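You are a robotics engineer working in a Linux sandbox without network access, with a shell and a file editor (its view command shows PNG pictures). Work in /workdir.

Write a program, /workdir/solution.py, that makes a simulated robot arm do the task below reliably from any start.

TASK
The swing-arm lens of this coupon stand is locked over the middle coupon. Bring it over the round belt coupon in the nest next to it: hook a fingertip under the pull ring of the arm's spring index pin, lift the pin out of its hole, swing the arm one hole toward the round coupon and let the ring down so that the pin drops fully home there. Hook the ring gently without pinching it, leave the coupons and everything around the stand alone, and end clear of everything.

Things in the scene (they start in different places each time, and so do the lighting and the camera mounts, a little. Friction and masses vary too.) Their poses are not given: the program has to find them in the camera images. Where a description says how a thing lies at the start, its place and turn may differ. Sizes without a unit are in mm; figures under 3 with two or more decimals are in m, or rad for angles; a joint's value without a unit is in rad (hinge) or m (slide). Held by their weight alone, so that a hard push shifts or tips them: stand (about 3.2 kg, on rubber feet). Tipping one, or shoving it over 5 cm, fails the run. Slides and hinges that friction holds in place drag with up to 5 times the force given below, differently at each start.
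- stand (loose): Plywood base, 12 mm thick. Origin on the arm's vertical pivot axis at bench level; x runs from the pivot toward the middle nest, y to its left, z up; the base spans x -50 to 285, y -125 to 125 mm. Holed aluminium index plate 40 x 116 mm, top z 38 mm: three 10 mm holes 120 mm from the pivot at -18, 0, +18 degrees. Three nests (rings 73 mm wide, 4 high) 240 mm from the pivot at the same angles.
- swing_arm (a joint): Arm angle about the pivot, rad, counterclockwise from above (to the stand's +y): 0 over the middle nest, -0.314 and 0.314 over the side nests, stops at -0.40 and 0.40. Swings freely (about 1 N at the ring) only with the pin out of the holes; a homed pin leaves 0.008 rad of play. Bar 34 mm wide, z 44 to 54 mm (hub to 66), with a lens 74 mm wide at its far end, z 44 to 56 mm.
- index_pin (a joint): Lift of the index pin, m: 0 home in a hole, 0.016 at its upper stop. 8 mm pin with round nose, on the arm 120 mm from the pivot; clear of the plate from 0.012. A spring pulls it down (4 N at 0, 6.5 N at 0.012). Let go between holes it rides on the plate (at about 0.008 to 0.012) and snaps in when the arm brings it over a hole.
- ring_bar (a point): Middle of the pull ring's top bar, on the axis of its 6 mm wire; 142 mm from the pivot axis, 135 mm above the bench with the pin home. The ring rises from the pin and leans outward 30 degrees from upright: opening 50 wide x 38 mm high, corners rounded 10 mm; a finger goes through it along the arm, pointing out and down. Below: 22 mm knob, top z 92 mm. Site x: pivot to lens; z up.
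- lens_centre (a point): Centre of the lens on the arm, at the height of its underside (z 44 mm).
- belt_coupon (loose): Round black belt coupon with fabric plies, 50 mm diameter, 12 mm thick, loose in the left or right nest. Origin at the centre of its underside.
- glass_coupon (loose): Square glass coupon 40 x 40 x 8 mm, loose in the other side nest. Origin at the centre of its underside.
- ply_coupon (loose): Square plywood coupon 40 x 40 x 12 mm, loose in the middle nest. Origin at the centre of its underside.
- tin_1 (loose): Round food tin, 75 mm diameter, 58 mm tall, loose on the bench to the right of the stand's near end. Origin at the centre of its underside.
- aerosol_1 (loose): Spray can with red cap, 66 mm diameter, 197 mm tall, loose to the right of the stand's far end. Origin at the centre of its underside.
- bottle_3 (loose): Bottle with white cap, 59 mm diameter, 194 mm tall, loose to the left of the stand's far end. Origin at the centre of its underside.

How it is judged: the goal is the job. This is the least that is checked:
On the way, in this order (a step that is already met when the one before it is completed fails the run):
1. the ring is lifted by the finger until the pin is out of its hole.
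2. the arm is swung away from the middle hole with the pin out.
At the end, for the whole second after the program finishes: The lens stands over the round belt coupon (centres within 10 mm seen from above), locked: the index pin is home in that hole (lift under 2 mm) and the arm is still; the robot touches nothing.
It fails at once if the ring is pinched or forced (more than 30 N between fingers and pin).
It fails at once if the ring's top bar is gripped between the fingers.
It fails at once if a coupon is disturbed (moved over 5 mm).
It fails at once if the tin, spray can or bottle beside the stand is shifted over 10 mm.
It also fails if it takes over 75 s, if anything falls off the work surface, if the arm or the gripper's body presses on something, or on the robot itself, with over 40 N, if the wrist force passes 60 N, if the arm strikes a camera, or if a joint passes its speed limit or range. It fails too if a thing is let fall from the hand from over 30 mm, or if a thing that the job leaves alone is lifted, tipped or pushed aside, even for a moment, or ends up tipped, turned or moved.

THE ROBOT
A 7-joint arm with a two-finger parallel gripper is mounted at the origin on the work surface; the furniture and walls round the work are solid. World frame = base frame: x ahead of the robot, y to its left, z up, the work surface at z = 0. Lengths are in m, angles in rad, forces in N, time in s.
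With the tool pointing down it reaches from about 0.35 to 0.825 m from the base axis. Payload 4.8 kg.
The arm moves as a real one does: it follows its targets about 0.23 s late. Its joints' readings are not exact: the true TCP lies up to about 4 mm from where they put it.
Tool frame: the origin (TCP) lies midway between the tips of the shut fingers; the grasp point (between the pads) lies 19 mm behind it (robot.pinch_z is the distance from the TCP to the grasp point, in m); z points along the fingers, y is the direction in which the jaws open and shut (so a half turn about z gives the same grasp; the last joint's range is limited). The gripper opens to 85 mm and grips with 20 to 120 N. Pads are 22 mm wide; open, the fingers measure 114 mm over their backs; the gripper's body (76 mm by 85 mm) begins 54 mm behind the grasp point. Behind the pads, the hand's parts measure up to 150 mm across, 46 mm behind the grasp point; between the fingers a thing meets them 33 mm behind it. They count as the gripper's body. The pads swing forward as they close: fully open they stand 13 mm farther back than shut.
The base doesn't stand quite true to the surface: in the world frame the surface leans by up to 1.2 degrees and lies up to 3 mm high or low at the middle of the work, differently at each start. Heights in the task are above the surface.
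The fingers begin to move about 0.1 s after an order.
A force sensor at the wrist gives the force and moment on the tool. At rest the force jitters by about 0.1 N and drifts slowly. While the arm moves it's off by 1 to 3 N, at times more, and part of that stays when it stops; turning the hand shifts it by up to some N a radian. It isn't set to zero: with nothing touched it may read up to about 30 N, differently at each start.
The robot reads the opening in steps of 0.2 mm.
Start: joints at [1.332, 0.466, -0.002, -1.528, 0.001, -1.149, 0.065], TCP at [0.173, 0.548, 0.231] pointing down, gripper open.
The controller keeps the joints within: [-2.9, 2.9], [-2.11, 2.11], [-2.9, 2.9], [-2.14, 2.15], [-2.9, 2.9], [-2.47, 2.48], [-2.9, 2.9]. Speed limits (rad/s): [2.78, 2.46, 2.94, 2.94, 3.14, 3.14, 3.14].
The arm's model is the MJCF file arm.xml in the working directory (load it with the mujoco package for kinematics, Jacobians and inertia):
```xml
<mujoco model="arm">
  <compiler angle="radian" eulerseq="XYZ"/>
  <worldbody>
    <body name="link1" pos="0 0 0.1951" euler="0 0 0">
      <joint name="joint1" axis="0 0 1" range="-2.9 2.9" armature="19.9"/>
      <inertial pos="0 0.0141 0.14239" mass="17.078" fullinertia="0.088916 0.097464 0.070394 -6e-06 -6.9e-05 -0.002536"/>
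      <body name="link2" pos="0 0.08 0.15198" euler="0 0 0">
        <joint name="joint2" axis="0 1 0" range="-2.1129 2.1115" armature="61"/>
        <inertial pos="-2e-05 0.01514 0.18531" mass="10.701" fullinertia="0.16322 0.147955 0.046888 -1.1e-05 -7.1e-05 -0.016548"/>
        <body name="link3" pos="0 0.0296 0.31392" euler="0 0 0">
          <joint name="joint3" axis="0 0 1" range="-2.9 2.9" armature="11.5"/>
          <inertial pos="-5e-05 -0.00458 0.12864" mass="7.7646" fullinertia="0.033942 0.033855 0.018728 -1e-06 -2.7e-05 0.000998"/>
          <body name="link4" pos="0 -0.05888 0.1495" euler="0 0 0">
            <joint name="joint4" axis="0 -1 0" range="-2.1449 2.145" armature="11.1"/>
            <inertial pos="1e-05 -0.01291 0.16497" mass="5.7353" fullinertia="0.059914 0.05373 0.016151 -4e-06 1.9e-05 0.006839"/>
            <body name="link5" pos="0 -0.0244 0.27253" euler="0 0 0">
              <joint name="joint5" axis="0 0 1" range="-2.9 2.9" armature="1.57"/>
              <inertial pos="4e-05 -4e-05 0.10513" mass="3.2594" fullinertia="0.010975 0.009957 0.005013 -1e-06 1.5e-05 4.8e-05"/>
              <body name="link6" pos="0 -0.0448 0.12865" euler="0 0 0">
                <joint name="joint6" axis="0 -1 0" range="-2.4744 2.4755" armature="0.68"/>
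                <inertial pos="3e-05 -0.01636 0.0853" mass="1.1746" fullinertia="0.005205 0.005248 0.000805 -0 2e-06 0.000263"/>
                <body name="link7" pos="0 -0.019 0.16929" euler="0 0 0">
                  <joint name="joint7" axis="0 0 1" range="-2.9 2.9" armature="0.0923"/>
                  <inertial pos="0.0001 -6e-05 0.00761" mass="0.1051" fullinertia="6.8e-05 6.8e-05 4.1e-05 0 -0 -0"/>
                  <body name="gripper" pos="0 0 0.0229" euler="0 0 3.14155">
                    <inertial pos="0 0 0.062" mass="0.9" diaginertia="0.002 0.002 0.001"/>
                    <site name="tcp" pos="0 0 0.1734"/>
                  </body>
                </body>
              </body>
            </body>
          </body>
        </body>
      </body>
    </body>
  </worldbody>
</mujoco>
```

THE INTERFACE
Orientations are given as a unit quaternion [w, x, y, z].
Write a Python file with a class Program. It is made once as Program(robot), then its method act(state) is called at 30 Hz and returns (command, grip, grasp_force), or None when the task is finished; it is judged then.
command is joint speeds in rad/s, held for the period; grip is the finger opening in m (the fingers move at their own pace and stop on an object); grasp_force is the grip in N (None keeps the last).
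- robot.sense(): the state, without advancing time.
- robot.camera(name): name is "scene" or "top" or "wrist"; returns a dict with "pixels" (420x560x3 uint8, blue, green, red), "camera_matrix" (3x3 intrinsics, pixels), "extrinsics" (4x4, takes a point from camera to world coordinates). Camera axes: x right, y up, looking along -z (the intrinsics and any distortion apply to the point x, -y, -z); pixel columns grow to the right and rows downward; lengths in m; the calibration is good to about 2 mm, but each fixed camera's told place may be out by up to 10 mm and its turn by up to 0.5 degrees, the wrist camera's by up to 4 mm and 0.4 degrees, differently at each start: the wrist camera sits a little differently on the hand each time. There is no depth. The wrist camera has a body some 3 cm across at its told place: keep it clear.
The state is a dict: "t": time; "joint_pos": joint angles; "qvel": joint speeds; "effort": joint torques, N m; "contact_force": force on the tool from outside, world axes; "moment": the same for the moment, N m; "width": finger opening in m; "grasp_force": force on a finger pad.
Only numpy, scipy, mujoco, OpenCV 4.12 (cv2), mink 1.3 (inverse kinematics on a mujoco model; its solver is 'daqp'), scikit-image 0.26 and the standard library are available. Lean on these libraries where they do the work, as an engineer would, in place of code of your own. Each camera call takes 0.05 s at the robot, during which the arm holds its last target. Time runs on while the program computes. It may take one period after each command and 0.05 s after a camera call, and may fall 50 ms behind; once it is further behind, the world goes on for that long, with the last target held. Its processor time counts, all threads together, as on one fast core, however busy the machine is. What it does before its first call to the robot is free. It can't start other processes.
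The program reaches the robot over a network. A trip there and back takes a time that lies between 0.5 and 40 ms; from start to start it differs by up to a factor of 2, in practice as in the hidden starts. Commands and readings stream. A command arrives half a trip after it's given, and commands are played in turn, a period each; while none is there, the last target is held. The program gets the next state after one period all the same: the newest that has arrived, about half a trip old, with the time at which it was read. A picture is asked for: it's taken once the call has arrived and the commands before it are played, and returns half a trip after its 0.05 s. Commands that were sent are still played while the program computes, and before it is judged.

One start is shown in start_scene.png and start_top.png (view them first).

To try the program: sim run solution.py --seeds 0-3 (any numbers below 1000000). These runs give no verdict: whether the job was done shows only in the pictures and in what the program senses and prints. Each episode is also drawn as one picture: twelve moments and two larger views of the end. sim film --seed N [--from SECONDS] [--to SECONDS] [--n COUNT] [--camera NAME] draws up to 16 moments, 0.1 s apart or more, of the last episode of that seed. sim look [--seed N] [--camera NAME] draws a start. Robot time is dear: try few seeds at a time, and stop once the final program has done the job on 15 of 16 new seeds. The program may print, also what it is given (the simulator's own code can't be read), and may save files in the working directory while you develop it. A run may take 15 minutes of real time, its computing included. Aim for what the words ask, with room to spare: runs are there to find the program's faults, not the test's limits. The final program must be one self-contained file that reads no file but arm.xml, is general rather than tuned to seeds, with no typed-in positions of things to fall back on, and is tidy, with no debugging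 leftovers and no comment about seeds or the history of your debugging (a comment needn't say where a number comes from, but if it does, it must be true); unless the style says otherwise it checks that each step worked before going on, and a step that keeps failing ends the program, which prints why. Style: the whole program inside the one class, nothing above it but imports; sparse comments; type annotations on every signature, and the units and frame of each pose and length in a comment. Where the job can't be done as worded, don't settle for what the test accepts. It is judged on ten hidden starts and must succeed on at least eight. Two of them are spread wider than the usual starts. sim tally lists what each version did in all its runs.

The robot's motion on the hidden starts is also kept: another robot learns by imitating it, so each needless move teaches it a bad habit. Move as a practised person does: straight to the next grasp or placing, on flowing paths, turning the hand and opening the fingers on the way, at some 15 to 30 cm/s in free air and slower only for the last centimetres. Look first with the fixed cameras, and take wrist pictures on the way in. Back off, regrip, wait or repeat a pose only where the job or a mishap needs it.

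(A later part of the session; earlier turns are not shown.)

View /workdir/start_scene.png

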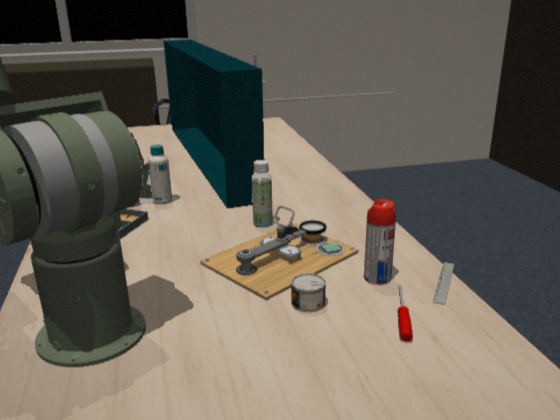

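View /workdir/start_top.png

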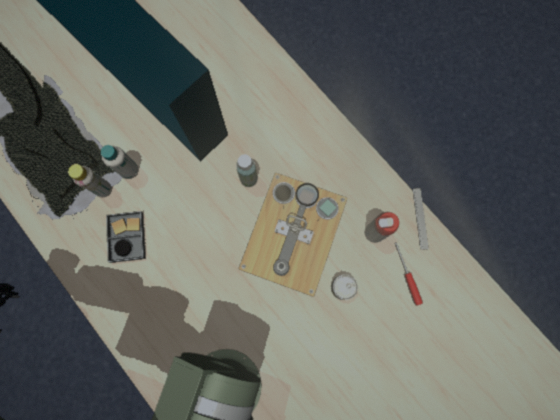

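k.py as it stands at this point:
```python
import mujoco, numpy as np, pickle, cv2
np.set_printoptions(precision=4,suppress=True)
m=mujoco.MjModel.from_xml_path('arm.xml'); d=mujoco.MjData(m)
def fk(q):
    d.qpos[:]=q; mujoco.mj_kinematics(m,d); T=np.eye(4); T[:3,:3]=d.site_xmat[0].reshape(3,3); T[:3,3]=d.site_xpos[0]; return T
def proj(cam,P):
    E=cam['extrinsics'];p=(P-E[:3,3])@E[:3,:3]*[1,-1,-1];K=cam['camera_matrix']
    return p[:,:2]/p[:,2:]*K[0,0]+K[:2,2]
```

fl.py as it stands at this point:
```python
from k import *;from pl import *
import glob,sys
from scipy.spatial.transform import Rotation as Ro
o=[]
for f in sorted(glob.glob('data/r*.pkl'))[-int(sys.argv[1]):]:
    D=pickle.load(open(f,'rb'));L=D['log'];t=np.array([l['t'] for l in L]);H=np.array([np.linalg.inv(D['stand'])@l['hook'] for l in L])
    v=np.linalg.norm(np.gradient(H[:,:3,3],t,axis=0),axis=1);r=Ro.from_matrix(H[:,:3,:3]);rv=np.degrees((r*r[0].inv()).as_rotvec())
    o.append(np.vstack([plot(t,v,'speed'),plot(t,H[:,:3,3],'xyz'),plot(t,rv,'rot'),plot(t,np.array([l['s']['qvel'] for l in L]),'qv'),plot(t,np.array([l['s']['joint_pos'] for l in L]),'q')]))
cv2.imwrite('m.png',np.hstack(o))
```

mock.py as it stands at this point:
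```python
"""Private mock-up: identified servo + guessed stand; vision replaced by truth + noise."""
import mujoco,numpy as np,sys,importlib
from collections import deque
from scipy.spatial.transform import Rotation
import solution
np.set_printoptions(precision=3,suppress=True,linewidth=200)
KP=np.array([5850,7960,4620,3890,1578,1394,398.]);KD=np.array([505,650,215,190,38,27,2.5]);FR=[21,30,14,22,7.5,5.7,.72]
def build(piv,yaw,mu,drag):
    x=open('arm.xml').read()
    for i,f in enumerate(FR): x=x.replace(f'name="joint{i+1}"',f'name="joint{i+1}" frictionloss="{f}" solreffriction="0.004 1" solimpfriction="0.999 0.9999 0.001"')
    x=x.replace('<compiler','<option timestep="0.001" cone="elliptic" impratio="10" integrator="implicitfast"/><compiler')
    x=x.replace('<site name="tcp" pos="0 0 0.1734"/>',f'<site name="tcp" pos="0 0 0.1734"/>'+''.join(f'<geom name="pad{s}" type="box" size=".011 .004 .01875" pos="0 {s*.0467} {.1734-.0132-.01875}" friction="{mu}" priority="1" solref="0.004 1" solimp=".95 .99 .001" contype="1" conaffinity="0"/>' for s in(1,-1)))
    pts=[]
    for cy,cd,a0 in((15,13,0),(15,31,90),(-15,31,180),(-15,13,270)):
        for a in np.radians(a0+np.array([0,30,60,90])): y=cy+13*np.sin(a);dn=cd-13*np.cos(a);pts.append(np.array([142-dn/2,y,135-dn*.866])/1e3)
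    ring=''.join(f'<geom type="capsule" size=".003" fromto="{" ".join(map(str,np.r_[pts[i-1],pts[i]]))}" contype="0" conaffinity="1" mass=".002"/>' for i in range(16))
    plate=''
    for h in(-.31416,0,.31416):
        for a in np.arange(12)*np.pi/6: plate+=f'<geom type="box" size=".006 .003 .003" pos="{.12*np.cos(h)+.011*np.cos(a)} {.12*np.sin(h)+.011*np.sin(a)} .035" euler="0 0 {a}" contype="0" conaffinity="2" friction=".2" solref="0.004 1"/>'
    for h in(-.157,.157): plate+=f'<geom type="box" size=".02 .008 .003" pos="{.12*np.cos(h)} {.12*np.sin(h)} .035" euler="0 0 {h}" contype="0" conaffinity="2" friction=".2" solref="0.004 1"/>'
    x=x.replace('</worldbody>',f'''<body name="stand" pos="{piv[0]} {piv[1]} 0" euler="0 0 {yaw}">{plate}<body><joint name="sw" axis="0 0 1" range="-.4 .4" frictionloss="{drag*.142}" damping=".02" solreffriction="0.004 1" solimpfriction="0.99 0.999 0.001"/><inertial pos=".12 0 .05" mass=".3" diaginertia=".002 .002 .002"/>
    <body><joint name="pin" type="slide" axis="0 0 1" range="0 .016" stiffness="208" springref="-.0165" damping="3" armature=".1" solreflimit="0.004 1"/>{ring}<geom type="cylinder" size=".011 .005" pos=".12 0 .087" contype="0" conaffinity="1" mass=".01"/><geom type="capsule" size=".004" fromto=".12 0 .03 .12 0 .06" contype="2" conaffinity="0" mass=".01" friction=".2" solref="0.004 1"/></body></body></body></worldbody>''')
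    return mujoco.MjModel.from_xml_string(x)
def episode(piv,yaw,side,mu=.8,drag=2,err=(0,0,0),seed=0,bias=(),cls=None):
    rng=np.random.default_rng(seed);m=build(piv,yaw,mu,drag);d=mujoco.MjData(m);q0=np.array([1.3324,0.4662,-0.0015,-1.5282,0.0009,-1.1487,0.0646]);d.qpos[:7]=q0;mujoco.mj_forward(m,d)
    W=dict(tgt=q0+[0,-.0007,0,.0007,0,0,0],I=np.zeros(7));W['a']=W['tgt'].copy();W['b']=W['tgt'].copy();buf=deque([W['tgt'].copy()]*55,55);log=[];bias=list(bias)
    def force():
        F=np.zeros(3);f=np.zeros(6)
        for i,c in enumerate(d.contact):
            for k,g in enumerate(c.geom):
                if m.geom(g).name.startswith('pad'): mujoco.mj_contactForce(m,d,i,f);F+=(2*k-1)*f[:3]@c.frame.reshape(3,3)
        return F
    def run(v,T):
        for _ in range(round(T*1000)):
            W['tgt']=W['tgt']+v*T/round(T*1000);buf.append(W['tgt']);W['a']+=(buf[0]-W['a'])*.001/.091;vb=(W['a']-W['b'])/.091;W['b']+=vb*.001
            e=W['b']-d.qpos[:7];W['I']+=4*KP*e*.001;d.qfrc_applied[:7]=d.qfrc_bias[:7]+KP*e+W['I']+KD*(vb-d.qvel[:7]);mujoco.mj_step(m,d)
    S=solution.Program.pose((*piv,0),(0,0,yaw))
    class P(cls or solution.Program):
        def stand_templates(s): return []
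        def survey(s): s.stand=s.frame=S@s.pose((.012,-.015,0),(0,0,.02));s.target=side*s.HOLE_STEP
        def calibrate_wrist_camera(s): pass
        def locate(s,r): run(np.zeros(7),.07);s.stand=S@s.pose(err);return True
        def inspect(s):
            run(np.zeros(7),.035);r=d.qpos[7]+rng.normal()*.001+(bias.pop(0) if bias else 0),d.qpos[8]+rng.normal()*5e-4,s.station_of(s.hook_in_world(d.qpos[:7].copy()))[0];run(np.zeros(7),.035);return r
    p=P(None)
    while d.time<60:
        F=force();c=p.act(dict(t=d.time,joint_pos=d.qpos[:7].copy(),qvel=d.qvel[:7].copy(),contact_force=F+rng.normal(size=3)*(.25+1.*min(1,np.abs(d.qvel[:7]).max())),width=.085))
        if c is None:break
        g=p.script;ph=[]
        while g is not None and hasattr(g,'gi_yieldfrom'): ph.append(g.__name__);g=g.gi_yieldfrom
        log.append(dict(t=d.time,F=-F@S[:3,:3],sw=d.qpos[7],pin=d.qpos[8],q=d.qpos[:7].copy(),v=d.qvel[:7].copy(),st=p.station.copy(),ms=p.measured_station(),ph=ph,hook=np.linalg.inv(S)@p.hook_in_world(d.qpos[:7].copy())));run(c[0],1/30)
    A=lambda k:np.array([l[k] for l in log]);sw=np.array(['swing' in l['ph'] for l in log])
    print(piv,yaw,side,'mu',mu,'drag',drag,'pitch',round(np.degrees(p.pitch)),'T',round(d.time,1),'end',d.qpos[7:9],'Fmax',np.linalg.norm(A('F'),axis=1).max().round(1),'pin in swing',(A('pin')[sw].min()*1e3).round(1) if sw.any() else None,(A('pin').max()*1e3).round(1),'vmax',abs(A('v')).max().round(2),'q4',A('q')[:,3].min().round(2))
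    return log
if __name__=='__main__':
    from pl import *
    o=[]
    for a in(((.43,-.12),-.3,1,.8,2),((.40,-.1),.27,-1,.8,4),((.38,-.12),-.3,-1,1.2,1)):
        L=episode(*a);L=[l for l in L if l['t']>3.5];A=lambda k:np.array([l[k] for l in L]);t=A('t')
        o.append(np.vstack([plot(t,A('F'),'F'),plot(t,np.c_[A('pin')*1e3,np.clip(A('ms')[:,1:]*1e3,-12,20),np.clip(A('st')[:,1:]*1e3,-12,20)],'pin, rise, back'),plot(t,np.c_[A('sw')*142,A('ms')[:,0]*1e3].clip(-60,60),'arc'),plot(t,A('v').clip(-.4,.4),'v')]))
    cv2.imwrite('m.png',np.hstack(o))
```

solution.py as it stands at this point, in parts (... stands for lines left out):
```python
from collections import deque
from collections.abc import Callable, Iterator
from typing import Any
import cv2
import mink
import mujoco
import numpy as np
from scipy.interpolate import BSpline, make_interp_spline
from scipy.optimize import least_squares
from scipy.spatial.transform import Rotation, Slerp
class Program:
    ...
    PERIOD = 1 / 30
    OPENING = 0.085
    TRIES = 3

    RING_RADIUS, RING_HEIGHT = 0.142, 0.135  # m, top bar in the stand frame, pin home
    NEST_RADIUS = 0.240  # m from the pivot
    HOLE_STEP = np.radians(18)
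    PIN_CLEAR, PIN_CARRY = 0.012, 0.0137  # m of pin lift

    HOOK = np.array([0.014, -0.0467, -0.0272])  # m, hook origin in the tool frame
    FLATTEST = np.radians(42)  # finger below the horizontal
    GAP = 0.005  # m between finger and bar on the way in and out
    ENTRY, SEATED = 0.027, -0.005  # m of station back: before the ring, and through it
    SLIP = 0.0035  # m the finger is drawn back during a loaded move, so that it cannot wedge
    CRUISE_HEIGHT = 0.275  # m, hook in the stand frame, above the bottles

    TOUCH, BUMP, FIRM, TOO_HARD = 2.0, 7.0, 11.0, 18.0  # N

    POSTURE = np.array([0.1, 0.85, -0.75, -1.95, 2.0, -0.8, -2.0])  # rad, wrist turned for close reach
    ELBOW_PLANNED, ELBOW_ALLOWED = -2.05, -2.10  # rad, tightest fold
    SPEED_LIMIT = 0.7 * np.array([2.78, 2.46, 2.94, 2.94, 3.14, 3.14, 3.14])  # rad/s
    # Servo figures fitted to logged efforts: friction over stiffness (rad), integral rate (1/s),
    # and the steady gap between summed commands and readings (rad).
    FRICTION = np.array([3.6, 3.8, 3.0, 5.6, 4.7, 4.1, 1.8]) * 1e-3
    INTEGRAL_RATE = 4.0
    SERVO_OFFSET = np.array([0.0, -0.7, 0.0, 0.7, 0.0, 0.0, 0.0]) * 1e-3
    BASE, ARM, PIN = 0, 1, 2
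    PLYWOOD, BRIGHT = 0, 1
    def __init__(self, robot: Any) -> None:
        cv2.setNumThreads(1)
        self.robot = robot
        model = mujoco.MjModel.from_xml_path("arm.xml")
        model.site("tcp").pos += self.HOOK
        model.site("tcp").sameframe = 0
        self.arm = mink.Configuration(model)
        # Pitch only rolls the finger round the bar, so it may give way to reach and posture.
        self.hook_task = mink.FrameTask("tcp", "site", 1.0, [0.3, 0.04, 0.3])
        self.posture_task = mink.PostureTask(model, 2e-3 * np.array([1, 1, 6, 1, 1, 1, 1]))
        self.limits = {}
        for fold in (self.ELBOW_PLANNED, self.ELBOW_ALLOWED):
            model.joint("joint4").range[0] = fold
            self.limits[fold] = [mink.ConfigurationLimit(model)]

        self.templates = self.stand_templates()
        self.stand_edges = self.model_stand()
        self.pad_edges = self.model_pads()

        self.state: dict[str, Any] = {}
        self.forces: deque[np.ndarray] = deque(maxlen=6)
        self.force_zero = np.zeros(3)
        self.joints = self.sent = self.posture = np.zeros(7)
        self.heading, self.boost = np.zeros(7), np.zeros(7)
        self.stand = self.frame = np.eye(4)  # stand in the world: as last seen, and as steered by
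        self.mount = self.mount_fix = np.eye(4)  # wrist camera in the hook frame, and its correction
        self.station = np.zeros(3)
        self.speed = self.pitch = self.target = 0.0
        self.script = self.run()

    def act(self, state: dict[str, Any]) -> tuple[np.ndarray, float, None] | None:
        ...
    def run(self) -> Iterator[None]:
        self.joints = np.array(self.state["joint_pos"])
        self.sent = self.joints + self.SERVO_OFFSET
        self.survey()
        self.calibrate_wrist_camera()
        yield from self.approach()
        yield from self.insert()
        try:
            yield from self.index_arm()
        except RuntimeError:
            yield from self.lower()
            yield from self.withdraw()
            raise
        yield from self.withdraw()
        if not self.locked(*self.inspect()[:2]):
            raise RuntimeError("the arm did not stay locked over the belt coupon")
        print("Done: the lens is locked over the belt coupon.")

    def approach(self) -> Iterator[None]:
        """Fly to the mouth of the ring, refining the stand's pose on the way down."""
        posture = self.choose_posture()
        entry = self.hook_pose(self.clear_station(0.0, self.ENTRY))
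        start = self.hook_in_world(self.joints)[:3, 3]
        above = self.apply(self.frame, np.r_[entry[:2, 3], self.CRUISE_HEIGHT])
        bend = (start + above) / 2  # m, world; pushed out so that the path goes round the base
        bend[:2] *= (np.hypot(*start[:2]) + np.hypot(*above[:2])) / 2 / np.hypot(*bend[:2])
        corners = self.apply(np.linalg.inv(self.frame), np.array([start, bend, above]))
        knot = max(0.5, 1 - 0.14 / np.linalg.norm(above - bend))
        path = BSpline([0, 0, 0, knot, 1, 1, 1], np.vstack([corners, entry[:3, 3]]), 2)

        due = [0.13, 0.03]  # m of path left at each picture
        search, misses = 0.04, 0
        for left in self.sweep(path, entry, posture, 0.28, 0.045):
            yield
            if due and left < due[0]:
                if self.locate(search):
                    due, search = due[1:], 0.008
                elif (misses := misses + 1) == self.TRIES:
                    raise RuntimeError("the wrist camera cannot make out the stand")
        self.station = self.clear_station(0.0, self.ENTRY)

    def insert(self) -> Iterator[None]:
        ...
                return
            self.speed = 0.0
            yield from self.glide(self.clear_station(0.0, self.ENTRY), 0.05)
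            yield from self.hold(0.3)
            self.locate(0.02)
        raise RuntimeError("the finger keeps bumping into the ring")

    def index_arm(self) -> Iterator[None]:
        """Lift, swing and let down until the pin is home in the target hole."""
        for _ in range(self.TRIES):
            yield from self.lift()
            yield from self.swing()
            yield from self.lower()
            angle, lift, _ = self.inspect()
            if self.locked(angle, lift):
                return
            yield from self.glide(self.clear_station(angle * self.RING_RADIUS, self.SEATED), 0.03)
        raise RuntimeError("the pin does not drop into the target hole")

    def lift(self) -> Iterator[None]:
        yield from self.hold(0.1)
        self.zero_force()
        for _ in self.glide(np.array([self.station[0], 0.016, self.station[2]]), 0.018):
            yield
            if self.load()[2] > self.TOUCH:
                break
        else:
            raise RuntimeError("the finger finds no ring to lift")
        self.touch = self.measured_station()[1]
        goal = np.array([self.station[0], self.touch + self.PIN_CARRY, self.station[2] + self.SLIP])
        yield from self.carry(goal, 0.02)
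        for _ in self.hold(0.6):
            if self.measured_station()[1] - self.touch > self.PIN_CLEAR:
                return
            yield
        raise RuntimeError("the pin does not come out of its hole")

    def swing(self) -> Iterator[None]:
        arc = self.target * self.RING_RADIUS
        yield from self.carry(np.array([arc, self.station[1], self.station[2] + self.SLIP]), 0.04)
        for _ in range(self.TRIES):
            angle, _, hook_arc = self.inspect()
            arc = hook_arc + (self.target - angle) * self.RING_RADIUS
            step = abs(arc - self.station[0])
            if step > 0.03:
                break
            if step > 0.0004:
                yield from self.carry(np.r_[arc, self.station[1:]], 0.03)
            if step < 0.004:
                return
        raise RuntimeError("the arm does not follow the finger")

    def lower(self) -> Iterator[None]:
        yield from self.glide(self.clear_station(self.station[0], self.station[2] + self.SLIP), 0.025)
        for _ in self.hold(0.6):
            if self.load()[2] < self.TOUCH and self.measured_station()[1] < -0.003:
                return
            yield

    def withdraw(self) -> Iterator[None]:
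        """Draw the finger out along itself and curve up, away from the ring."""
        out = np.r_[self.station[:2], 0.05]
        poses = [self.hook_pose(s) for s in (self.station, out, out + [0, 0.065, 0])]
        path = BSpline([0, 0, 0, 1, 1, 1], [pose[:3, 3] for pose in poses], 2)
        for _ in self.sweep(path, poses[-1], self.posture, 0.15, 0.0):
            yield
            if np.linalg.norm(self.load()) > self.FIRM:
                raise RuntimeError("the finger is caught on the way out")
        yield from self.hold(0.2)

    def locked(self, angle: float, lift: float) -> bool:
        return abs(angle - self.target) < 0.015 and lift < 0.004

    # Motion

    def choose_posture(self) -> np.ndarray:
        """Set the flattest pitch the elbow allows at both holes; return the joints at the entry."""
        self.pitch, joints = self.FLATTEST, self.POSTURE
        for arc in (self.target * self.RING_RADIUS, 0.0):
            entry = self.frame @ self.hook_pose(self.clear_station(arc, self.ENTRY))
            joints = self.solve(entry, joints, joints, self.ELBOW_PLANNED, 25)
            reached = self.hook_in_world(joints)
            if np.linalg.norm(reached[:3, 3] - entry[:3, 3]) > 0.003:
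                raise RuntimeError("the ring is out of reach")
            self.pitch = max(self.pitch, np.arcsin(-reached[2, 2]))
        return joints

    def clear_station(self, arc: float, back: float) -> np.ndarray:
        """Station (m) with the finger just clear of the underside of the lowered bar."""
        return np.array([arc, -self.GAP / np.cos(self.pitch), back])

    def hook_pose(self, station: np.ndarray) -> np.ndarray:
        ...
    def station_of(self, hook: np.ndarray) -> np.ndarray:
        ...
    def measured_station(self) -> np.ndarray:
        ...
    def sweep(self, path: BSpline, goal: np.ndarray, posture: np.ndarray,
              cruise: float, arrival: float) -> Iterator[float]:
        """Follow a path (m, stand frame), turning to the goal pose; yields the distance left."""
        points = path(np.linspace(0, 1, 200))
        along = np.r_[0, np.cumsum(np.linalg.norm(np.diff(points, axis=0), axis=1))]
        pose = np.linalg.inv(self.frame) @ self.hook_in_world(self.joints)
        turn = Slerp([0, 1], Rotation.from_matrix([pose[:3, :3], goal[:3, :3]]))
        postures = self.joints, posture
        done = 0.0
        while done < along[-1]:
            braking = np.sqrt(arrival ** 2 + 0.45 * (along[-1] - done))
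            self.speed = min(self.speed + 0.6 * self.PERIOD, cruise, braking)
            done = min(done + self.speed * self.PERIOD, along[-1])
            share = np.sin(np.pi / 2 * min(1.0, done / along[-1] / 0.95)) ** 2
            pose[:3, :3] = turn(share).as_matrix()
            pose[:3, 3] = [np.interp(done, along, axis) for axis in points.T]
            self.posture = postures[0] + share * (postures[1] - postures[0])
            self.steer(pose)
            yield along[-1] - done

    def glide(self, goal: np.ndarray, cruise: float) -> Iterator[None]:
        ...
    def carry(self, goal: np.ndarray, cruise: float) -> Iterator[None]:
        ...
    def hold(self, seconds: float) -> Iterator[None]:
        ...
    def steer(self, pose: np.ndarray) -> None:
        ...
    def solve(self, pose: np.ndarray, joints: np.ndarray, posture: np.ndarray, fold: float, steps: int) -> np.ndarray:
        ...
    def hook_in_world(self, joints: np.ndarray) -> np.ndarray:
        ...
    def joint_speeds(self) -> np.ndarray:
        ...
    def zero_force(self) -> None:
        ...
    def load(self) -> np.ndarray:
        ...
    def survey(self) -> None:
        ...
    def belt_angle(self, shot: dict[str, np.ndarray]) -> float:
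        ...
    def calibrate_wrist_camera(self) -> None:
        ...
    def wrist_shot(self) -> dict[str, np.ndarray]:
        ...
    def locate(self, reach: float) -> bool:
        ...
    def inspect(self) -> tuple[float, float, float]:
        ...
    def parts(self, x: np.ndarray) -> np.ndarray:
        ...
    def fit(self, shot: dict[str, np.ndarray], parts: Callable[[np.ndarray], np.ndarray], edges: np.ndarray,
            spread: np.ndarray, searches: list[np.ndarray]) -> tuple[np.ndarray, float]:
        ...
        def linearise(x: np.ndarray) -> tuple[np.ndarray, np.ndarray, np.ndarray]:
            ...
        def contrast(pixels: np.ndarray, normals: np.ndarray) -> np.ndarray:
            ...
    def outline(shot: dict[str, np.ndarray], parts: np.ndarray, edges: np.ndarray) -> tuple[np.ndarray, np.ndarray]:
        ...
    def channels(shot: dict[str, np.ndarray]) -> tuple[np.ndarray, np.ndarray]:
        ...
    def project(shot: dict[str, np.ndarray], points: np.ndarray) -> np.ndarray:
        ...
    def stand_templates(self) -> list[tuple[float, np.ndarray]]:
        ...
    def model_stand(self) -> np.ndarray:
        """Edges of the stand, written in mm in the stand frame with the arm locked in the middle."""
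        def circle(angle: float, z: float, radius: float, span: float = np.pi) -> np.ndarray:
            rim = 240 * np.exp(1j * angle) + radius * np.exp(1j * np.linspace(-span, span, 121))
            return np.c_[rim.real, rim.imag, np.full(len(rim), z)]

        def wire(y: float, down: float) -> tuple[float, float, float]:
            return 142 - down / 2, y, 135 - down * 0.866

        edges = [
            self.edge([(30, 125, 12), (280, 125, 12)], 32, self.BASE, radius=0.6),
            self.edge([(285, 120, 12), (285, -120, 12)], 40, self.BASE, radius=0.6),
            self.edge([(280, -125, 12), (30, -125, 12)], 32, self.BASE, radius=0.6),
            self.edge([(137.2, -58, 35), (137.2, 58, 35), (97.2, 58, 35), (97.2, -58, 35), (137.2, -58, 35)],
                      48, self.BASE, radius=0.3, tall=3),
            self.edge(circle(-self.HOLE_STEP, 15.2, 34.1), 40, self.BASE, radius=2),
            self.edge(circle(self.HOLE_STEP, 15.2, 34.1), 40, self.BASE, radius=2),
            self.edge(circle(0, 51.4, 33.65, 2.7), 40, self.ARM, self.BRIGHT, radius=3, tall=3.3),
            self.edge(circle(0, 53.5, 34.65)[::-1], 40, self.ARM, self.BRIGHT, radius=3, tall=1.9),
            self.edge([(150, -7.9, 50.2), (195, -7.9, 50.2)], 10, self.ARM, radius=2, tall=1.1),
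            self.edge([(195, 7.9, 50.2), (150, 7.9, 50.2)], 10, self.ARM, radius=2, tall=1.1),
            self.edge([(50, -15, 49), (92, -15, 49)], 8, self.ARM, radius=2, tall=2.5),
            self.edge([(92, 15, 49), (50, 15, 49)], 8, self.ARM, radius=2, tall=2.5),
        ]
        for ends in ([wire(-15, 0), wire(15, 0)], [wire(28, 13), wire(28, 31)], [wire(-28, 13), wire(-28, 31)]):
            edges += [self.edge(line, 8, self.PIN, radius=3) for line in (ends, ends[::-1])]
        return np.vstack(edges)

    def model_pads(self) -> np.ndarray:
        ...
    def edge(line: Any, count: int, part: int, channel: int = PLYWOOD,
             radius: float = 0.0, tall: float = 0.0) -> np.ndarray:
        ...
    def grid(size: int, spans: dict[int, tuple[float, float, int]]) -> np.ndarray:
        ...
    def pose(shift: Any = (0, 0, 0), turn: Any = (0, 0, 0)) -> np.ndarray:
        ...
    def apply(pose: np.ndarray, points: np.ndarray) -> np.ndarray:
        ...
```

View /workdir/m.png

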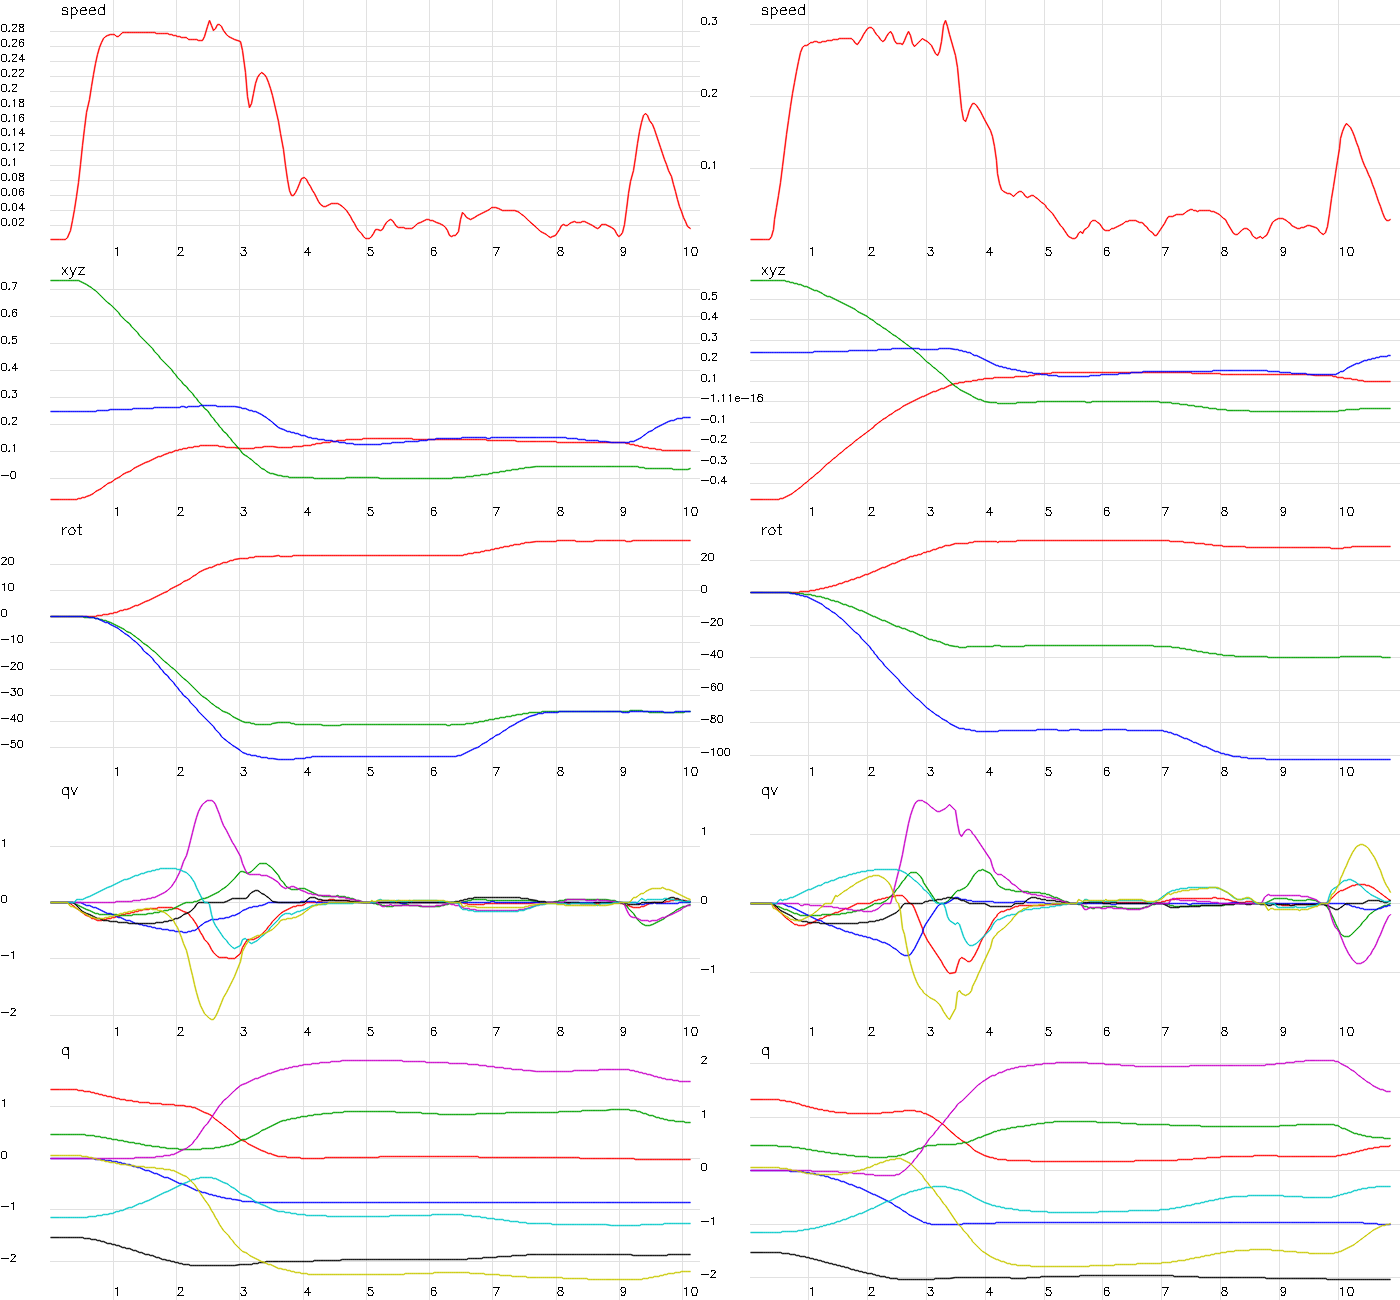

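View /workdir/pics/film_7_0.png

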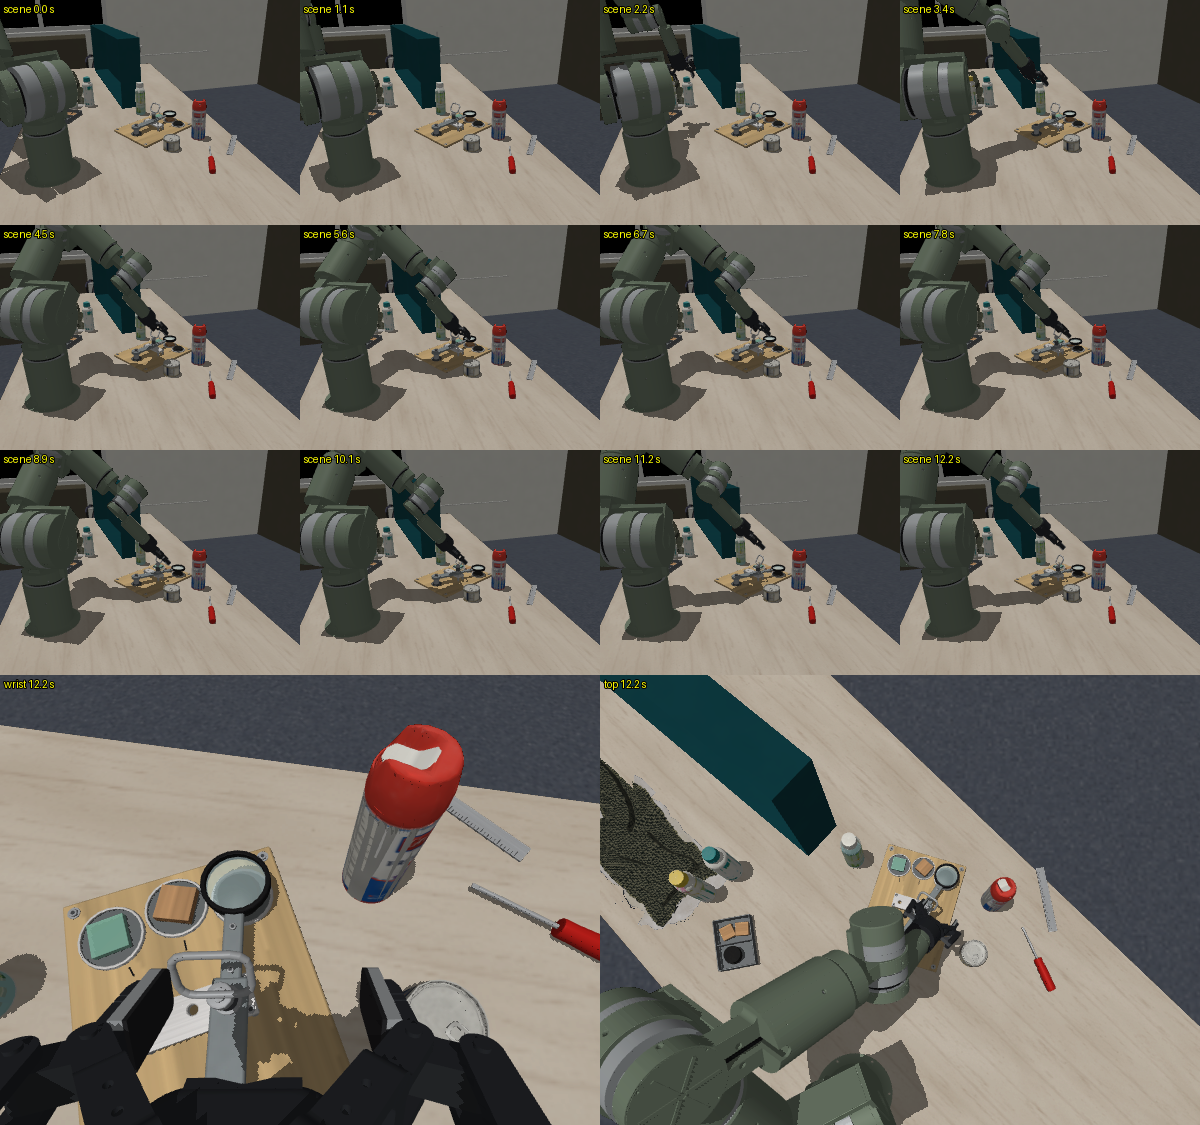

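```bash
cd /workdir; cat > t11.py <<'E'
from k import *
from solution import *
np.set_printoptions(precision=2,linewidth=200)
q0=np.array([1.3324,0.4662,-0.0015,-1.5282,0.0009,-1.1487,0.0646])
class V(Program):
    def locate(s,r): return True
    def stand_templates(s): return []
    def sweep(self,path,goal,posture,cruise,arrival):
        mode,end,pw=self.var
        points = path(np.linspace(0, 1, 200))
        along = np.r_[0, np.cumsum(np.linalg.norm(np.diff(points, axis=0), axis=1))]
        pose = np.linalg.inv(self.frame) @ self.hook_in_world(self.joints)
        turn = Slerp([0, 1], Rotation.from_matrix([pose[:3, :3], goal[:3, :3]]))
        postures = self.joints, posture;done = 0.0
        while done < along[-1]:
            braking = np.sqrt(arrival ** 2 + 0.45 * (along[-1] - done))
            self.speed = min(self.speed + 0.6 * self.PERIOD, cruise, braking)
            done = min(done + self.speed * self.PERIOD, along[-1])
            u=min(1.0, done / along[-1] / end);share = np.sin(np.pi / 2 * u) ** 2 if pw==0 else u**pw
            self.posture = postures[0] + share * (postures[1] - postures[0])
            pose[:3, :3] = turn(share).as_matrix() if mode=='slerp' else (np.linalg.inv(self.frame)@self.hook_in_world(self.posture))[:3,:3]
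            if mode=='soft': self.hook_task.set_orientation_cost(np.array([.3,.04,.3])*(.02+.98*share**8))
            pose[:3, 3] = [np.interp(done, along, axis) for axis in points.T]
            self.steer(pose)
            yield along[-1] - done
for var in(('slerp',.95,0),('slerp',1,0),('slerp',1,1),('slerp',1,1.5),('fk',1,0),('fk',1,1),('fk',1,1.3),('soft',1,1)):
  out=[]
  for piv,yaw in (((.36,-.12),-.5),((.39,-.12),-.3),((.43,-.12),-.1),((.39,-.1),.3),((.40,-.2),.4),((.45,.02),-.4),((.5,-.1),0),((.42,.0),.4)):
    p=V(None);p.var=var;p.frame=p.stand=p.pose((*piv,0),(0,0,yaw));p.target=-.314;p.joints=q0;Q=[q0]
    for _ in p.approach(): Q.append(p.joints)
    Q=np.array(Q);H=np.array([p.hook_in_world(q) for q in Q]);r=Rotation.from_matrix(H[:,:3,:3]);w=(r[1:]*r[:-1].inv()).magnitude()
    out.append([abs(np.diff(Q,axis=0)).max()*30,abs(np.diff(Q,axis=0)).sum()/abs(Q[-1]-Q[0]).sum(),w.sum()/(r[-1]*r[0].inv()).magnitude(),Q[:,3].min(),w.max()*30])
  print(var);print(np.array(out).T)
E
python t11.py
```

```text
Traceback (most recent call last):
  File "/workdir/t11.py", line 30, in <module>
    for _ in p.approach(): Q.append(p.joints)
             ~~~~~~~~~~^^
  File "/workdir/solution.py", line 118, in approach
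    posture = self.choose_posture()
  File "/workdir/solution.py", line 231, in choose_posture
    raise RuntimeError("the ring is out of reach")
RuntimeError: the ring is out of reach
```

```bash
cd /workdir; python - <<'E'
s=open('solution.py').read()
a=s.index('        for arc in (self.target * self.RING_RADIUS, 0.0):');b=s.index('        return joints\n')
s=s[:a]+'''        for arc in 2 * (self.target * self.RING_RADIUS, 0.0):
            entry = self.frame @ self.hook_pose(self.clear_station(arc, self.ENTRY))
            joints = self.solve(entry, joints, joints, self.ELBOW_PLANNED, 15)
            reached = self.hook_in_world(joints)
            self.pitch = max(self.pitch, np.arcsin(-reached[2, 2]))
        if np.linalg.norm(reached[:3, 3] - entry[:3, 3]) > 0.003:
            raise RuntimeError("the ring is out of reach")
'''+s[b:]
open('solution.py','w').write(s)
E
python t11.py
```

```text
('slerp', 0.95, 0)
[[ 1.35  1.71  1.68  1.61  1.76  2.74  2.16  1.6 ]
 [ 1.33  1.3   1.26  1.25  1.31  1.48  1.25  1.2 ]
 [ 1.    1.    1.    1.    1.    1.02  1.    1.  ]
 [-2.03 -2.03 -2.02 -1.99 -2.03 -2.05 -1.99 -1.97]
 [ 0.89  0.82  0.75  0.64  0.6   0.97  0.73  0.67]]
('slerp', 1, 0)
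[[ 1.32  1.68  1.56  1.48  1.59  2.59  1.85  1.54]
 [ 1.28  1.23  1.22  1.24  1.28  1.41  1.21  1.19]
 [ 1.    1.    1.    1.    1.    1.01  1.    1.  ]
 [-2.03 -2.02 -2.   -1.97 -2.   -2.05 -1.96 -1.97]
 [ 0.85  0.78  0.71  0.61  0.57  0.92  0.7   0.64]]
('slerp', 1, 1)
[[ 1.48  1.53  1.38  1.3   1.31  2.33  1.31  1.44]
 [ 1.2   1.17  1.2   1.22  1.28  1.23  1.21  1.17]
 [ 1.    1.    1.    1.    1.    1.    1.    1.  ]
 [-2.03 -2.01 -1.99 -1.97 -1.99 -2.05 -1.93 -1.97]
 [ 0.55  0.5   0.46  0.39  0.36  0.61  0.45  0.41]]
('slerp', 1, 1.5)
[[ 1.65  1.58  1.5   1.3   1.1   2.45  1.48  1.46]
 [ 1.16  1.11  1.14  1.18  1.22  1.11  1.13  1.14]
 [ 1.    1.    1.    1.    1.    1.    1.    1.  ]
 [-2.03 -2.01 -1.99 -1.97 -1.9  -2.05 -1.93 -1.97]
 [ 0.74  0.68  0.62  0.52  0.48  0.81  0.6   0.54]]
('fk', 1, 0)
[[ 1.09  1.08  0.9   0.83  0.85  1.82  0.81  0.89]
 [ 1.16  1.12  1.14  1.15  1.11  1.31  1.15  1.15]
 [ 1.22  1.23  1.37  1.58  1.69  1.24  1.46  1.58]
 [-2.03 -2.01 -1.99 -1.97 -1.84 -2.05 -1.93 -1.97]
 [ 1.03  0.98  1.01  0.98  0.98  1.21  1.05  1.03]]
('fk', 1, 1)
[[ 1.08  0.99  0.95  0.8   0.76  1.45  0.96  0.89]
 [ 1.08  1.04  1.06  1.09  1.07  1.06  1.08  1.11]
 [ 1.22  1.23  1.37  1.58  1.69  1.24  1.46  1.58]
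 [-2.03 -2.01 -1.99 -1.97 -1.84 -2.05 -1.93 -1.97]
 [ 0.73  0.72  0.75  0.73  0.74  0.87  0.78  0.76]]
('fk', 1, 1.3)
[[ 1.13  1.02  1.02  0.88  0.83  1.47  1.04  0.96]
 [ 1.12  1.09  1.13  1.14  1.13  1.12  1.16  1.16]
 [ 1.22  1.23  1.37  1.58  1.69  1.24  1.46  1.58]
 [-2.03 -2.01 -1.99 -1.97 -1.84 -2.05 -1.93 -1.97]
 [ 0.88  0.86  0.9   0.86  0.88  1.04  0.93  0.88]]
('soft', 1, 1)
[[ 1.06  0.95  0.92  0.79  0.77  1.26  0.92  0.86]
 [ 1.04  1.04  1.03  1.07  1.07  1.08  1.04  1.05]
 [ 1.17  1.21  1.34  1.5   1.62  1.23  1.43  1.5 ]
 [-2.03 -2.01 -1.99 -1.97 -1.84 -2.05 -1.93 -1.97]
 [ 0.67  0.65  0.68  0.64  0.7   0.78  0.72  0.63]]
```

```bash
cd /workdir; python - <<'E'
s=open('solution.py').read()
def rep(a,b):
    global s
    assert s.count(a)==1,a
    s=s.replace(a,b)
def between(a,b,new):
    global s
    i=s.index(a);j=s.index(b,i);s=s[:i]+new+s[j:]
rep("share = np.sin(np.pi / 2 * min(1.0, done / along[-1] / 0.95)) ** 2","share = done / along[-1]")
rep('''        except RuntimeError:
            yield from self.lower()
''','''        except RuntimeError:
''')
rep("due[1:], 0.008","due[1:], 0.015")
between('    def index_arm(','    def withdraw(','''    def index_arm(self) -> Iterator[None]:
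        """Lift, swing and let down until the pin is home in the target hole."""
        for tries_left in reversed(range(self.TRIES)):
            trouble = "the pin does not drop into the target hole"
            try:
                yield from self.lift()
                yield from self.swing()
            except RuntimeError as reason:
                trouble = str(reason)
            yield from self.lower()
            angle, lift, _ = self.inspect()
            if self.locked(angle, lift):
                return
            if not tries_left:
                raise RuntimeError(trouble)
            print(f"Trying again: {trouble}")
            self.resting_lift = lift if lift > self.PIN_HOME else 0.0
            yield from self.glide(self.clear_station(angle * self.RING_RADIUS, self.SEATED), 0.03)

    def lift(self) -> Iterator[None]:
        """Rise until the spring's load is felt, then on to the carrying height."""
        if np.linalg.norm(self.load()) < self.TOUCH:
            self.zero_force()
        for _ in self.glide(np.array([self.station[0], self.resting_lift + 0.014, self.station[2]]), 0.018):
            yield
            if self.load()[2] > self.TOUCH:
                break
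        else:
            raise RuntimeError("the finger finds no ring to lift")
        home = self.measured_station()[1] - self.resting_lift
        yield from self.carry(np.array([self.station[0], home + self.PIN_CARRY, self.station[2] + self.SLIP]), 0.02)
        for _ in self.hold(0.6):
            if self.measured_station()[1] - home > self.PIN_CLEAR and self.load()[2] > self.TOUCH:
                return
            yield
        raise RuntimeError("the pin does not come out of its hole")

    def swing(self) -> Iterator[None]:
        """Carry the ring to the target hole, making up for its sliding on the finger."""
        arc = self.target * self.RING_RADIUS
        yield from self.carry(np.array([arc, self.station[1], self.station[2] + self.SLIP]), 0.04)
        for _ in range(self.TRIES):
            angle, _, hook_arc = self.inspect()
            if angle / self.target < 0.4:
                break
            arc_per_angle = np.clip(hook_arc / angle, self.RING_RADIUS, 1.25 * self.RING_RADIUS)
            arc = hook_arc + (self.target - angle) * arc_per_angle
            step = abs(arc - self.station[0])
            if step > 0.0004:
                yield from self.carry(np.r_[arc, self.station[1], self.station[2] + 0.1 * step], 0.03)
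            if step < 0.006:
                return
        raise RuntimeError("the arm does not follow the finger")

    def lower(self) -> Iterator[None]:
        """Let the ring down and go on until the finger is just clear of wherever it comes to rest."""
        self.resting_lift, self.speed = 0.0, 0.0
        goal = self.clear_station(self.station[0], self.station[2] + self.SLIP)
        floor, gap = goal[1], -goal[1]
        last_loaded = self.measured_station()[1]
        for _ in self.glide(goal, 0.025):
            yield
            if self.load()[2] > self.TOUCH:
                last_loaded = self.measured_station()[1]
            else:
                goal[1] = max(floor, last_loaded - gap)

''')
rep("lift < 0.004","lift < self.PIN_HOME")
rep("PIN_CLEAR, PIN_CARRY = 0.012, 0.0137  # m of pin lift","PIN_CLEAR, PIN_CARRY = 0.012, 0.0137  # m of pin lift\n    PIN_HOME = 0.004  # m of lift seen; a pin that hangs on the plate stands at 0.008 or more")
rep("2.0, 7.0, 11.0, 18.0","2.3, 7.0, 11.0, 20.0")
rep("self.speed = self.pitch = self.target = 0.0","self.speed = self.pitch = self.target = self.resting_lift = 0.0")
rep("underside of the lowered bar","underside of the resting bar")
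rep("[arc, -self.GAP / np.cos(self.pitch), back]","[arc, self.resting_lift - self.GAP / np.cos(self.pitch), back]")
rep('''            self.edge(circle(-self.HOLE_STEP, 15.2, 34.1), 40, self.BASE, radius=2),
            self.edge(circle(self.HOLE_STEP, 15.2, 34.1), 40, self.BASE, radius=2),
''','''            *(self.edge(circle(hole * self.HOLE_STEP, 15.2, 34.1), 36, self.BASE, radius=2) for hole in (-1, 0, 1)),
''')
rep("[wire(28, 13), wire(28, 31)], [wire(-28, 13), wire(-28, 31)]","*([wire(y, 13), wire(y, 31)] for y in (-28.2, 28.2))")
rep("self.PIN, radius=3)","self.PIN, radius=2.9)")
open('solution.py','w').write(s)
E
cat > t12.py <<'E'
from k import *
from solution import *
import glob
class R:
    def camera(s,n): return s.d.pop(0)
class P(Program):
    def fit(s,*a):
        r=super().fit(*a);s.last=r;return r
for f in sorted(glob.glob('data/r*.pkl')):
    D=pickle.load(open(f,'rb'));r=R();p=P(r);r.d=[c for n,t,c in D['shots']];p.state=D['log'][0]['s'];p.pitch=D['pitch']
    p.survey();S=p.stand;p.calibrate_wrist_camera();p.locate(.04);a=p.last[1];S1=p.stand;p.locate(.015);print(f,round(a,2),round(p.last[1],2),((S1-p.stand)@[.142,0,.135,1])[:3]*1e3,((S-p.stand)@[.142,0,.135,1])[:3]*1e3,end=' ');p.frame=p.stand;p.station[0]=p.target*.142
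    while r.d: a,l,h=p.inspect();print('| %.4f %.1f %.2f'%(a-p.target,l*1e3,p.last[1]),end=' ')
    print()
E
python t12.py
sed -i 's/solref="0.004 1" solimp=".95 .99 .001"/solref="0.012 1" solimp=".95 .99 .001"/' mock.py
cat > sweep.py <<'E'
from mock import *
import sys
from multiprocessing import Pool
def one(i):
    r=np.random.default_rng(i);u=r.uniform
    episode((round(u(.37,.51),2),round(u(-.2,.04),2)),round(u(-.45,.45),2),int(r.choice([-1,1])),round(u(.6,1.3),1),round(u(1,5),1),r.normal(size=3)*.001,i)
with Pool(4) as p:p.map(one,range(int(sys.argv[1])))
E
OMP_NUM_THREADS=1 python sweep.py 40 | grep -v Done
```

```text
data/r921865189.pkl 0.77 0.81 [-0.8873  0.4936 -1.5899] [-13.6365   8.5963  -2.3167] | -0.0318 14.8 0.70 | -0.0015 1.2 0.69 | -0.0023 0.3 0.79 
data/r921865358.pkl 0.87 0.78 [-1.4407  0.2455 -2.9312] [ 4.0463 -0.1468 -4.4443] | 0.0476 15.0 0.68 | 0.0043 1.2 0.62 | 0.0032 0.6 0.79 
(0.49, -0.13) 0.09 1 mu 1.1 drag 4.7 pitch 42 T 10.5 end [ 0.309 -0.   ] Fmax 18.5 pin in swing 12.0 16.0 vmax 1.14 q4 -1.9
(0.5, -0.15) 0.3 1 mu 1.0 drag 1.5 pitch 42 T 10.3 end [ 0.313 -0.   ] Fmax 14.9 pin in swing 12.4 15.7 vmax 1.04 q4 -1.86
Trying again: the pin does not drop into the target hole
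(0.39, -0.08) 0.09 1 mu 0.7 drag 4.7 pitch 47 T 12.6 end [ 0.306 -0.   ] Fmax 26.7 pin in swing 7.2 14.6 vmax 1.49 q4 -2.09
Trying again: the ring resists
(0.47, -0.0) -0.14 -1 mu 1.0 drag 1.6 pitch 45 T 12.8 end [-0.316 -0.   ] Fmax 82.4 pin in swing 12.4 16.0 vmax 1.72 q4 -2.08
(0.45, -0.1) -0.37 1 mu 1.0 drag 1.1 pitch 45 T 10.3 end [ 0.314 -0.   ] Fmax 13.4 pin in swing 12.4 15.0 vmax 1.86 q4 -2.08
(0.49, -0.16) 0.05 1 mu 0.8 drag 2.5 pitch 42 T 10.6 end [ 0.309 -0.   ] Fmax 17.0 pin in swing 12.0 15.5 vmax 1.11 q4 -1.91
Trying again: the ring resists
Trying again: the ring resists
Stopped: the ring resists
(0.47, -0.12) -0.34 1 mu 1.3 drag 4.2 pitch 42 T 13.0 end [0.105 0.012] Fmax 29.5 pin in swing 12.0 16.2 vmax 1.77 q4 -2.07
Trying again: the ring resists
Trying again: the pin does not drop into the target hole
(0.49, 0.01) 0.24 1 mu 0.6 drag 2.3 pitch 42 T 13.9 end [ 0.306 -0.   ] Fmax 20.7 pin in swing 5.9 15.9 vmax 1.34 q4 -1.97
(0.38, -0.08) 0.02 1 mu 0.7 drag 1.1 pitch 50 T 10.0 end [ 0.312 -0.   ] Fmax 12.9 pin in swing 12.4 14.3 vmax 1.51 q4 -2.09
Trying again: the ring resists
Trying again: the ring resists
(0.38, -0.14) 0.27 1 mu 0.7 drag 2.7 pitch 42 T 15.2 end [ 0.32 -0.  ] Fmax 21.0 pin in swing 11.7 15.7 vmax 1.44 q4 -2.04
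Trying again: the pin does not drop into the target hole
(0.5, -0.08) 0.43 1 mu 1.0 drag 2.5 pitch 42 T 11.7 end [ 0.306 -0.   ] Fmax 61.6 pin in swing 12.1 16.0 vmax 1.09 q4 -1.84
Trying again: the ring resists
(0.48, -0.01) 0.01 1 mu 0.6 drag 2.5 pitch 42 T 12.2 end [ 0.308 -0.   ] Fmax 20.8 pin in swing 12.1 16.1 vmax 1.69 q4 -2.05
(0.48, -0.05) 0.19 -1 mu 1.0 drag 4.9 pitch 42 T 10.1 end [-0.313 -0.   ] Fmax 13.4 pin in swing 11.5 15.4 vmax 1.26 q4 -2.07
(0.42, -0.15) -0.37 -1 mu 0.9 drag 5.0 pitch 48 T 10.9 end [-0.312 -0.   ] Fmax 19.9 pin in swing 12.9 15.2 vmax 1.46 q4 -2.07
Trying again: the ring resists
Trying again: the ring resists
Stopped: the ring resists
(0.47, -0.05) -0.33 1 mu 1.1 drag 4.4 pitch 44 T 12.4 end [0.1   0.012] Fmax 33.6 pin in swing 12.6 16.3 vmax 2.01 q4 -2.07
(0.4, -0.1) -0.37 1 mu 1.1 drag 4.5 pitch 51 T 10.4 end [ 0.308 -0.   ] Fmax 18.1 pin in swing 12.3 14.3 vmax 1.61 q4 -2.07
(0.5, -0.18) 0.16 -1 mu 1.1 drag 1.2 pitch 42 T 10.3 end [-0.314 -0.   ] Fmax 8.8 pin in swing 11.5 14.4 vmax 1.03 q4 -1.89
Trying again: the ring resists
Trying again: the ring resists
(0.39, -0.06) -0.11 -1 mu 1.1 drag 4.9 pitch 55 T 16.0 end [-0.311 -0.   ] Fmax 29.2 pin in swing 12.1 15.9 vmax 1.34 q4 -2.07
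Trying again: the ring resists
Trying again: the ring resists
Stopped: the ring resists
(0.45, -0.12) -0.12 1 mu 1.3 drag 3.5 pitch 42 T 12.4 end [0.103 0.012] Fmax 48.1 pin in swing 12.0 16.4 vmax 1.5 q4 -2.05
Trying again: the ring resists
Trying again: the ring resists
(0.46, 0.02) 0.25 1 mu 0.8 drag 4.5 pitch 42 T 14.4 end [ 0.309 -0.   ] Fmax 22.8 pin in swing 11.5 16.1 vmax 1.56 q4 -2.05
Trying again: the pin does not drop into the target hole
Stopped: the finger is caught on the way out
(0.42, 0.04) -0.16 1 mu 1.2 drag 2.6 pitch 51 T 9.3 end [ 0.319 -0.   ] Fmax 83.4 pin in swing 12.7 14.6 vmax 1.83 q4 -2.07
Trying again: the ring resists
Trying again: the ring resists
Stopped: the ring resists
(0.43, -0.03) -0.2 -1 mu 1.3 drag 3.3 pitch 50 T 12.4 end [-0.008 -0.   ] Fmax 82.2 pin in swing 12.6 15.0 vmax 1.56 q4 -2.04
(0.43, 0.02) -0.2 1 mu 0.8 drag 3.9 pitch 50 T 10.0 end [ 0.31 -0.  ] Fmax 18.0 pin in swing 12.9 14.9 vmax 1.85 q4 -2.06
Trying again: the ring resists
Trying again: the ring resists
Stopped: the ring resists
(0.41, -0.09) -0.34 -1 mu 0.9 drag 1.3 pitch 52 T 14.8 end [-0.008 -0.   ] Fmax 47.8 pin in swing 12.1 14.3 vmax 1.51 q4 -2.04
(0.43, -0.06) 0.37 -1 mu 1.0 drag 2.4 pitch 43 T 9.8 end [-0.311 -0.   ] Fmax 11.9 pin in swing 11.7 15.2 vmax 1.32 q4 -2.1
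(0.37, 0.01) -0.23 -1 mu 0.9 drag 4.2 pitch 59 T 10.2 end [-0.316 -0.   ] Fmax 13.9 pin in swing 12.0 14.1 vmax 1.32 q4 -2.07
(0.42, -0.09) 0.39 -1 mu 0.7 drag 1.0 pitch 42 T 10.0 end [-0.313 -0.   ] Fmax 10.2 pin in swing 11.2 14.4 vmax 1.34 q4 -2.1
Trying again: the ring resists
(0.44, -0.07) -0.33 -1 mu 1.0 drag 4.2 pitch 48 T 13.6 end [-0.313 -0.   ] Fmax 78.3 pin in swing 12.4 14.8 vmax 1.64 q4 -2.1
(0.46, -0.14) -0.41 -1 mu 1.2 drag 4.7 pitch 44 T 10.9 end [-0.309 -0.   ] Fmax 14.3 pin in swing 12.9 15.4 vmax 1.62 q4 -2.08
(0.44, 0.03) -0.32 1 mu 0.8 drag 2.7 pitch 49 T 10.0 end [ 0.315 -0.   ] Fmax 19.2 pin in swing 12.2 14.6 vmax 2.06 q4 -2.06
(0.41, -0.13) 0.28 -1 mu 1.0 drag 3.9 pitch 42 T 10.0 end [-0.311 -0.   ] Fmax 13.1 pin in swing 11.7 15.3 vmax 1.34 q4 -2.1
(0.41, 0.03) -0.28 -1 mu 0.8 drag 1.9 pitch 54 T 10.1 end [-0.316 -0.   ] Fmax 19.7 pin in swing 12.0 14.5 vmax 1.68 q4 -2.06
Trying again: the ring resists
Trying again: the ring resists
Stopped: the ring resists
(0.49, 0.01) 0.28 1 mu 0.7 drag 4.8 pitch 42 T 11.8 end [0.078 0.012] Fmax 22.6 pin in swing 12.0 16.2 vmax 1.31 q4 -1.95
(0.49, -0.11) 0.18 -1 mu 1.0 drag 3.2 pitch 42 T 10.1 end [-0.314 -0.   ] Fmax 10.3 pin in swing 11.4 14.5 vmax 1.14 q4 -1.99
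(0.42, -0.1) 0.07 -1 mu 1.0 drag 3.3 pitch 47 T 10.1 end [-0.313 -0.   ] Fmax 13.7 pin in swing 13.0 15.1 vmax 1.24 q4 -2.09
(0.39, -0.2) -0.26 1 mu 0.6 drag 1.8 pitch 42 T 10.4 end [ 0.311 -0.   ] Fmax 17.6 pin in swing 12.3 15.9 vmax 1.72 q4 -2.1
Trying again: the ring resists
(0.44, -0.14) -0.39 -1 mu 1.2 drag 3.2 pitch 46 T 13.7 end [-0.322 -0.   ] Fmax 85.7 pin in swing 12.7 15.5 vmax 1.55 q4 -2.08
Trying again: the ring resists
(0.4, -0.1) 0.35 1 mu 1.1 drag 3.0 pitch 42 T 12.2 end [ 0.311 -0.   ] Fmax 20.4 pin in swing 12.0 16.1 vmax 1.41 q4 -2.03
(0.47, -0.04) -0.39 1 mu 0.8 drag 2.8 pitch 45 T 10.3 end [ 0.312 -0.   ] Fmax 16.4 pin in swing 12.0 14.2 vmax 2.15 q4 -2.07
(0.44, -0.14) 0.2 -1 mu 1.3 drag 1.2 pitch 42 T 10.1 end [-0.312 -0.   ] Fmax 9.1 pin in swing 11.5 14.4 vmax 1.25 q4 -2.06
```

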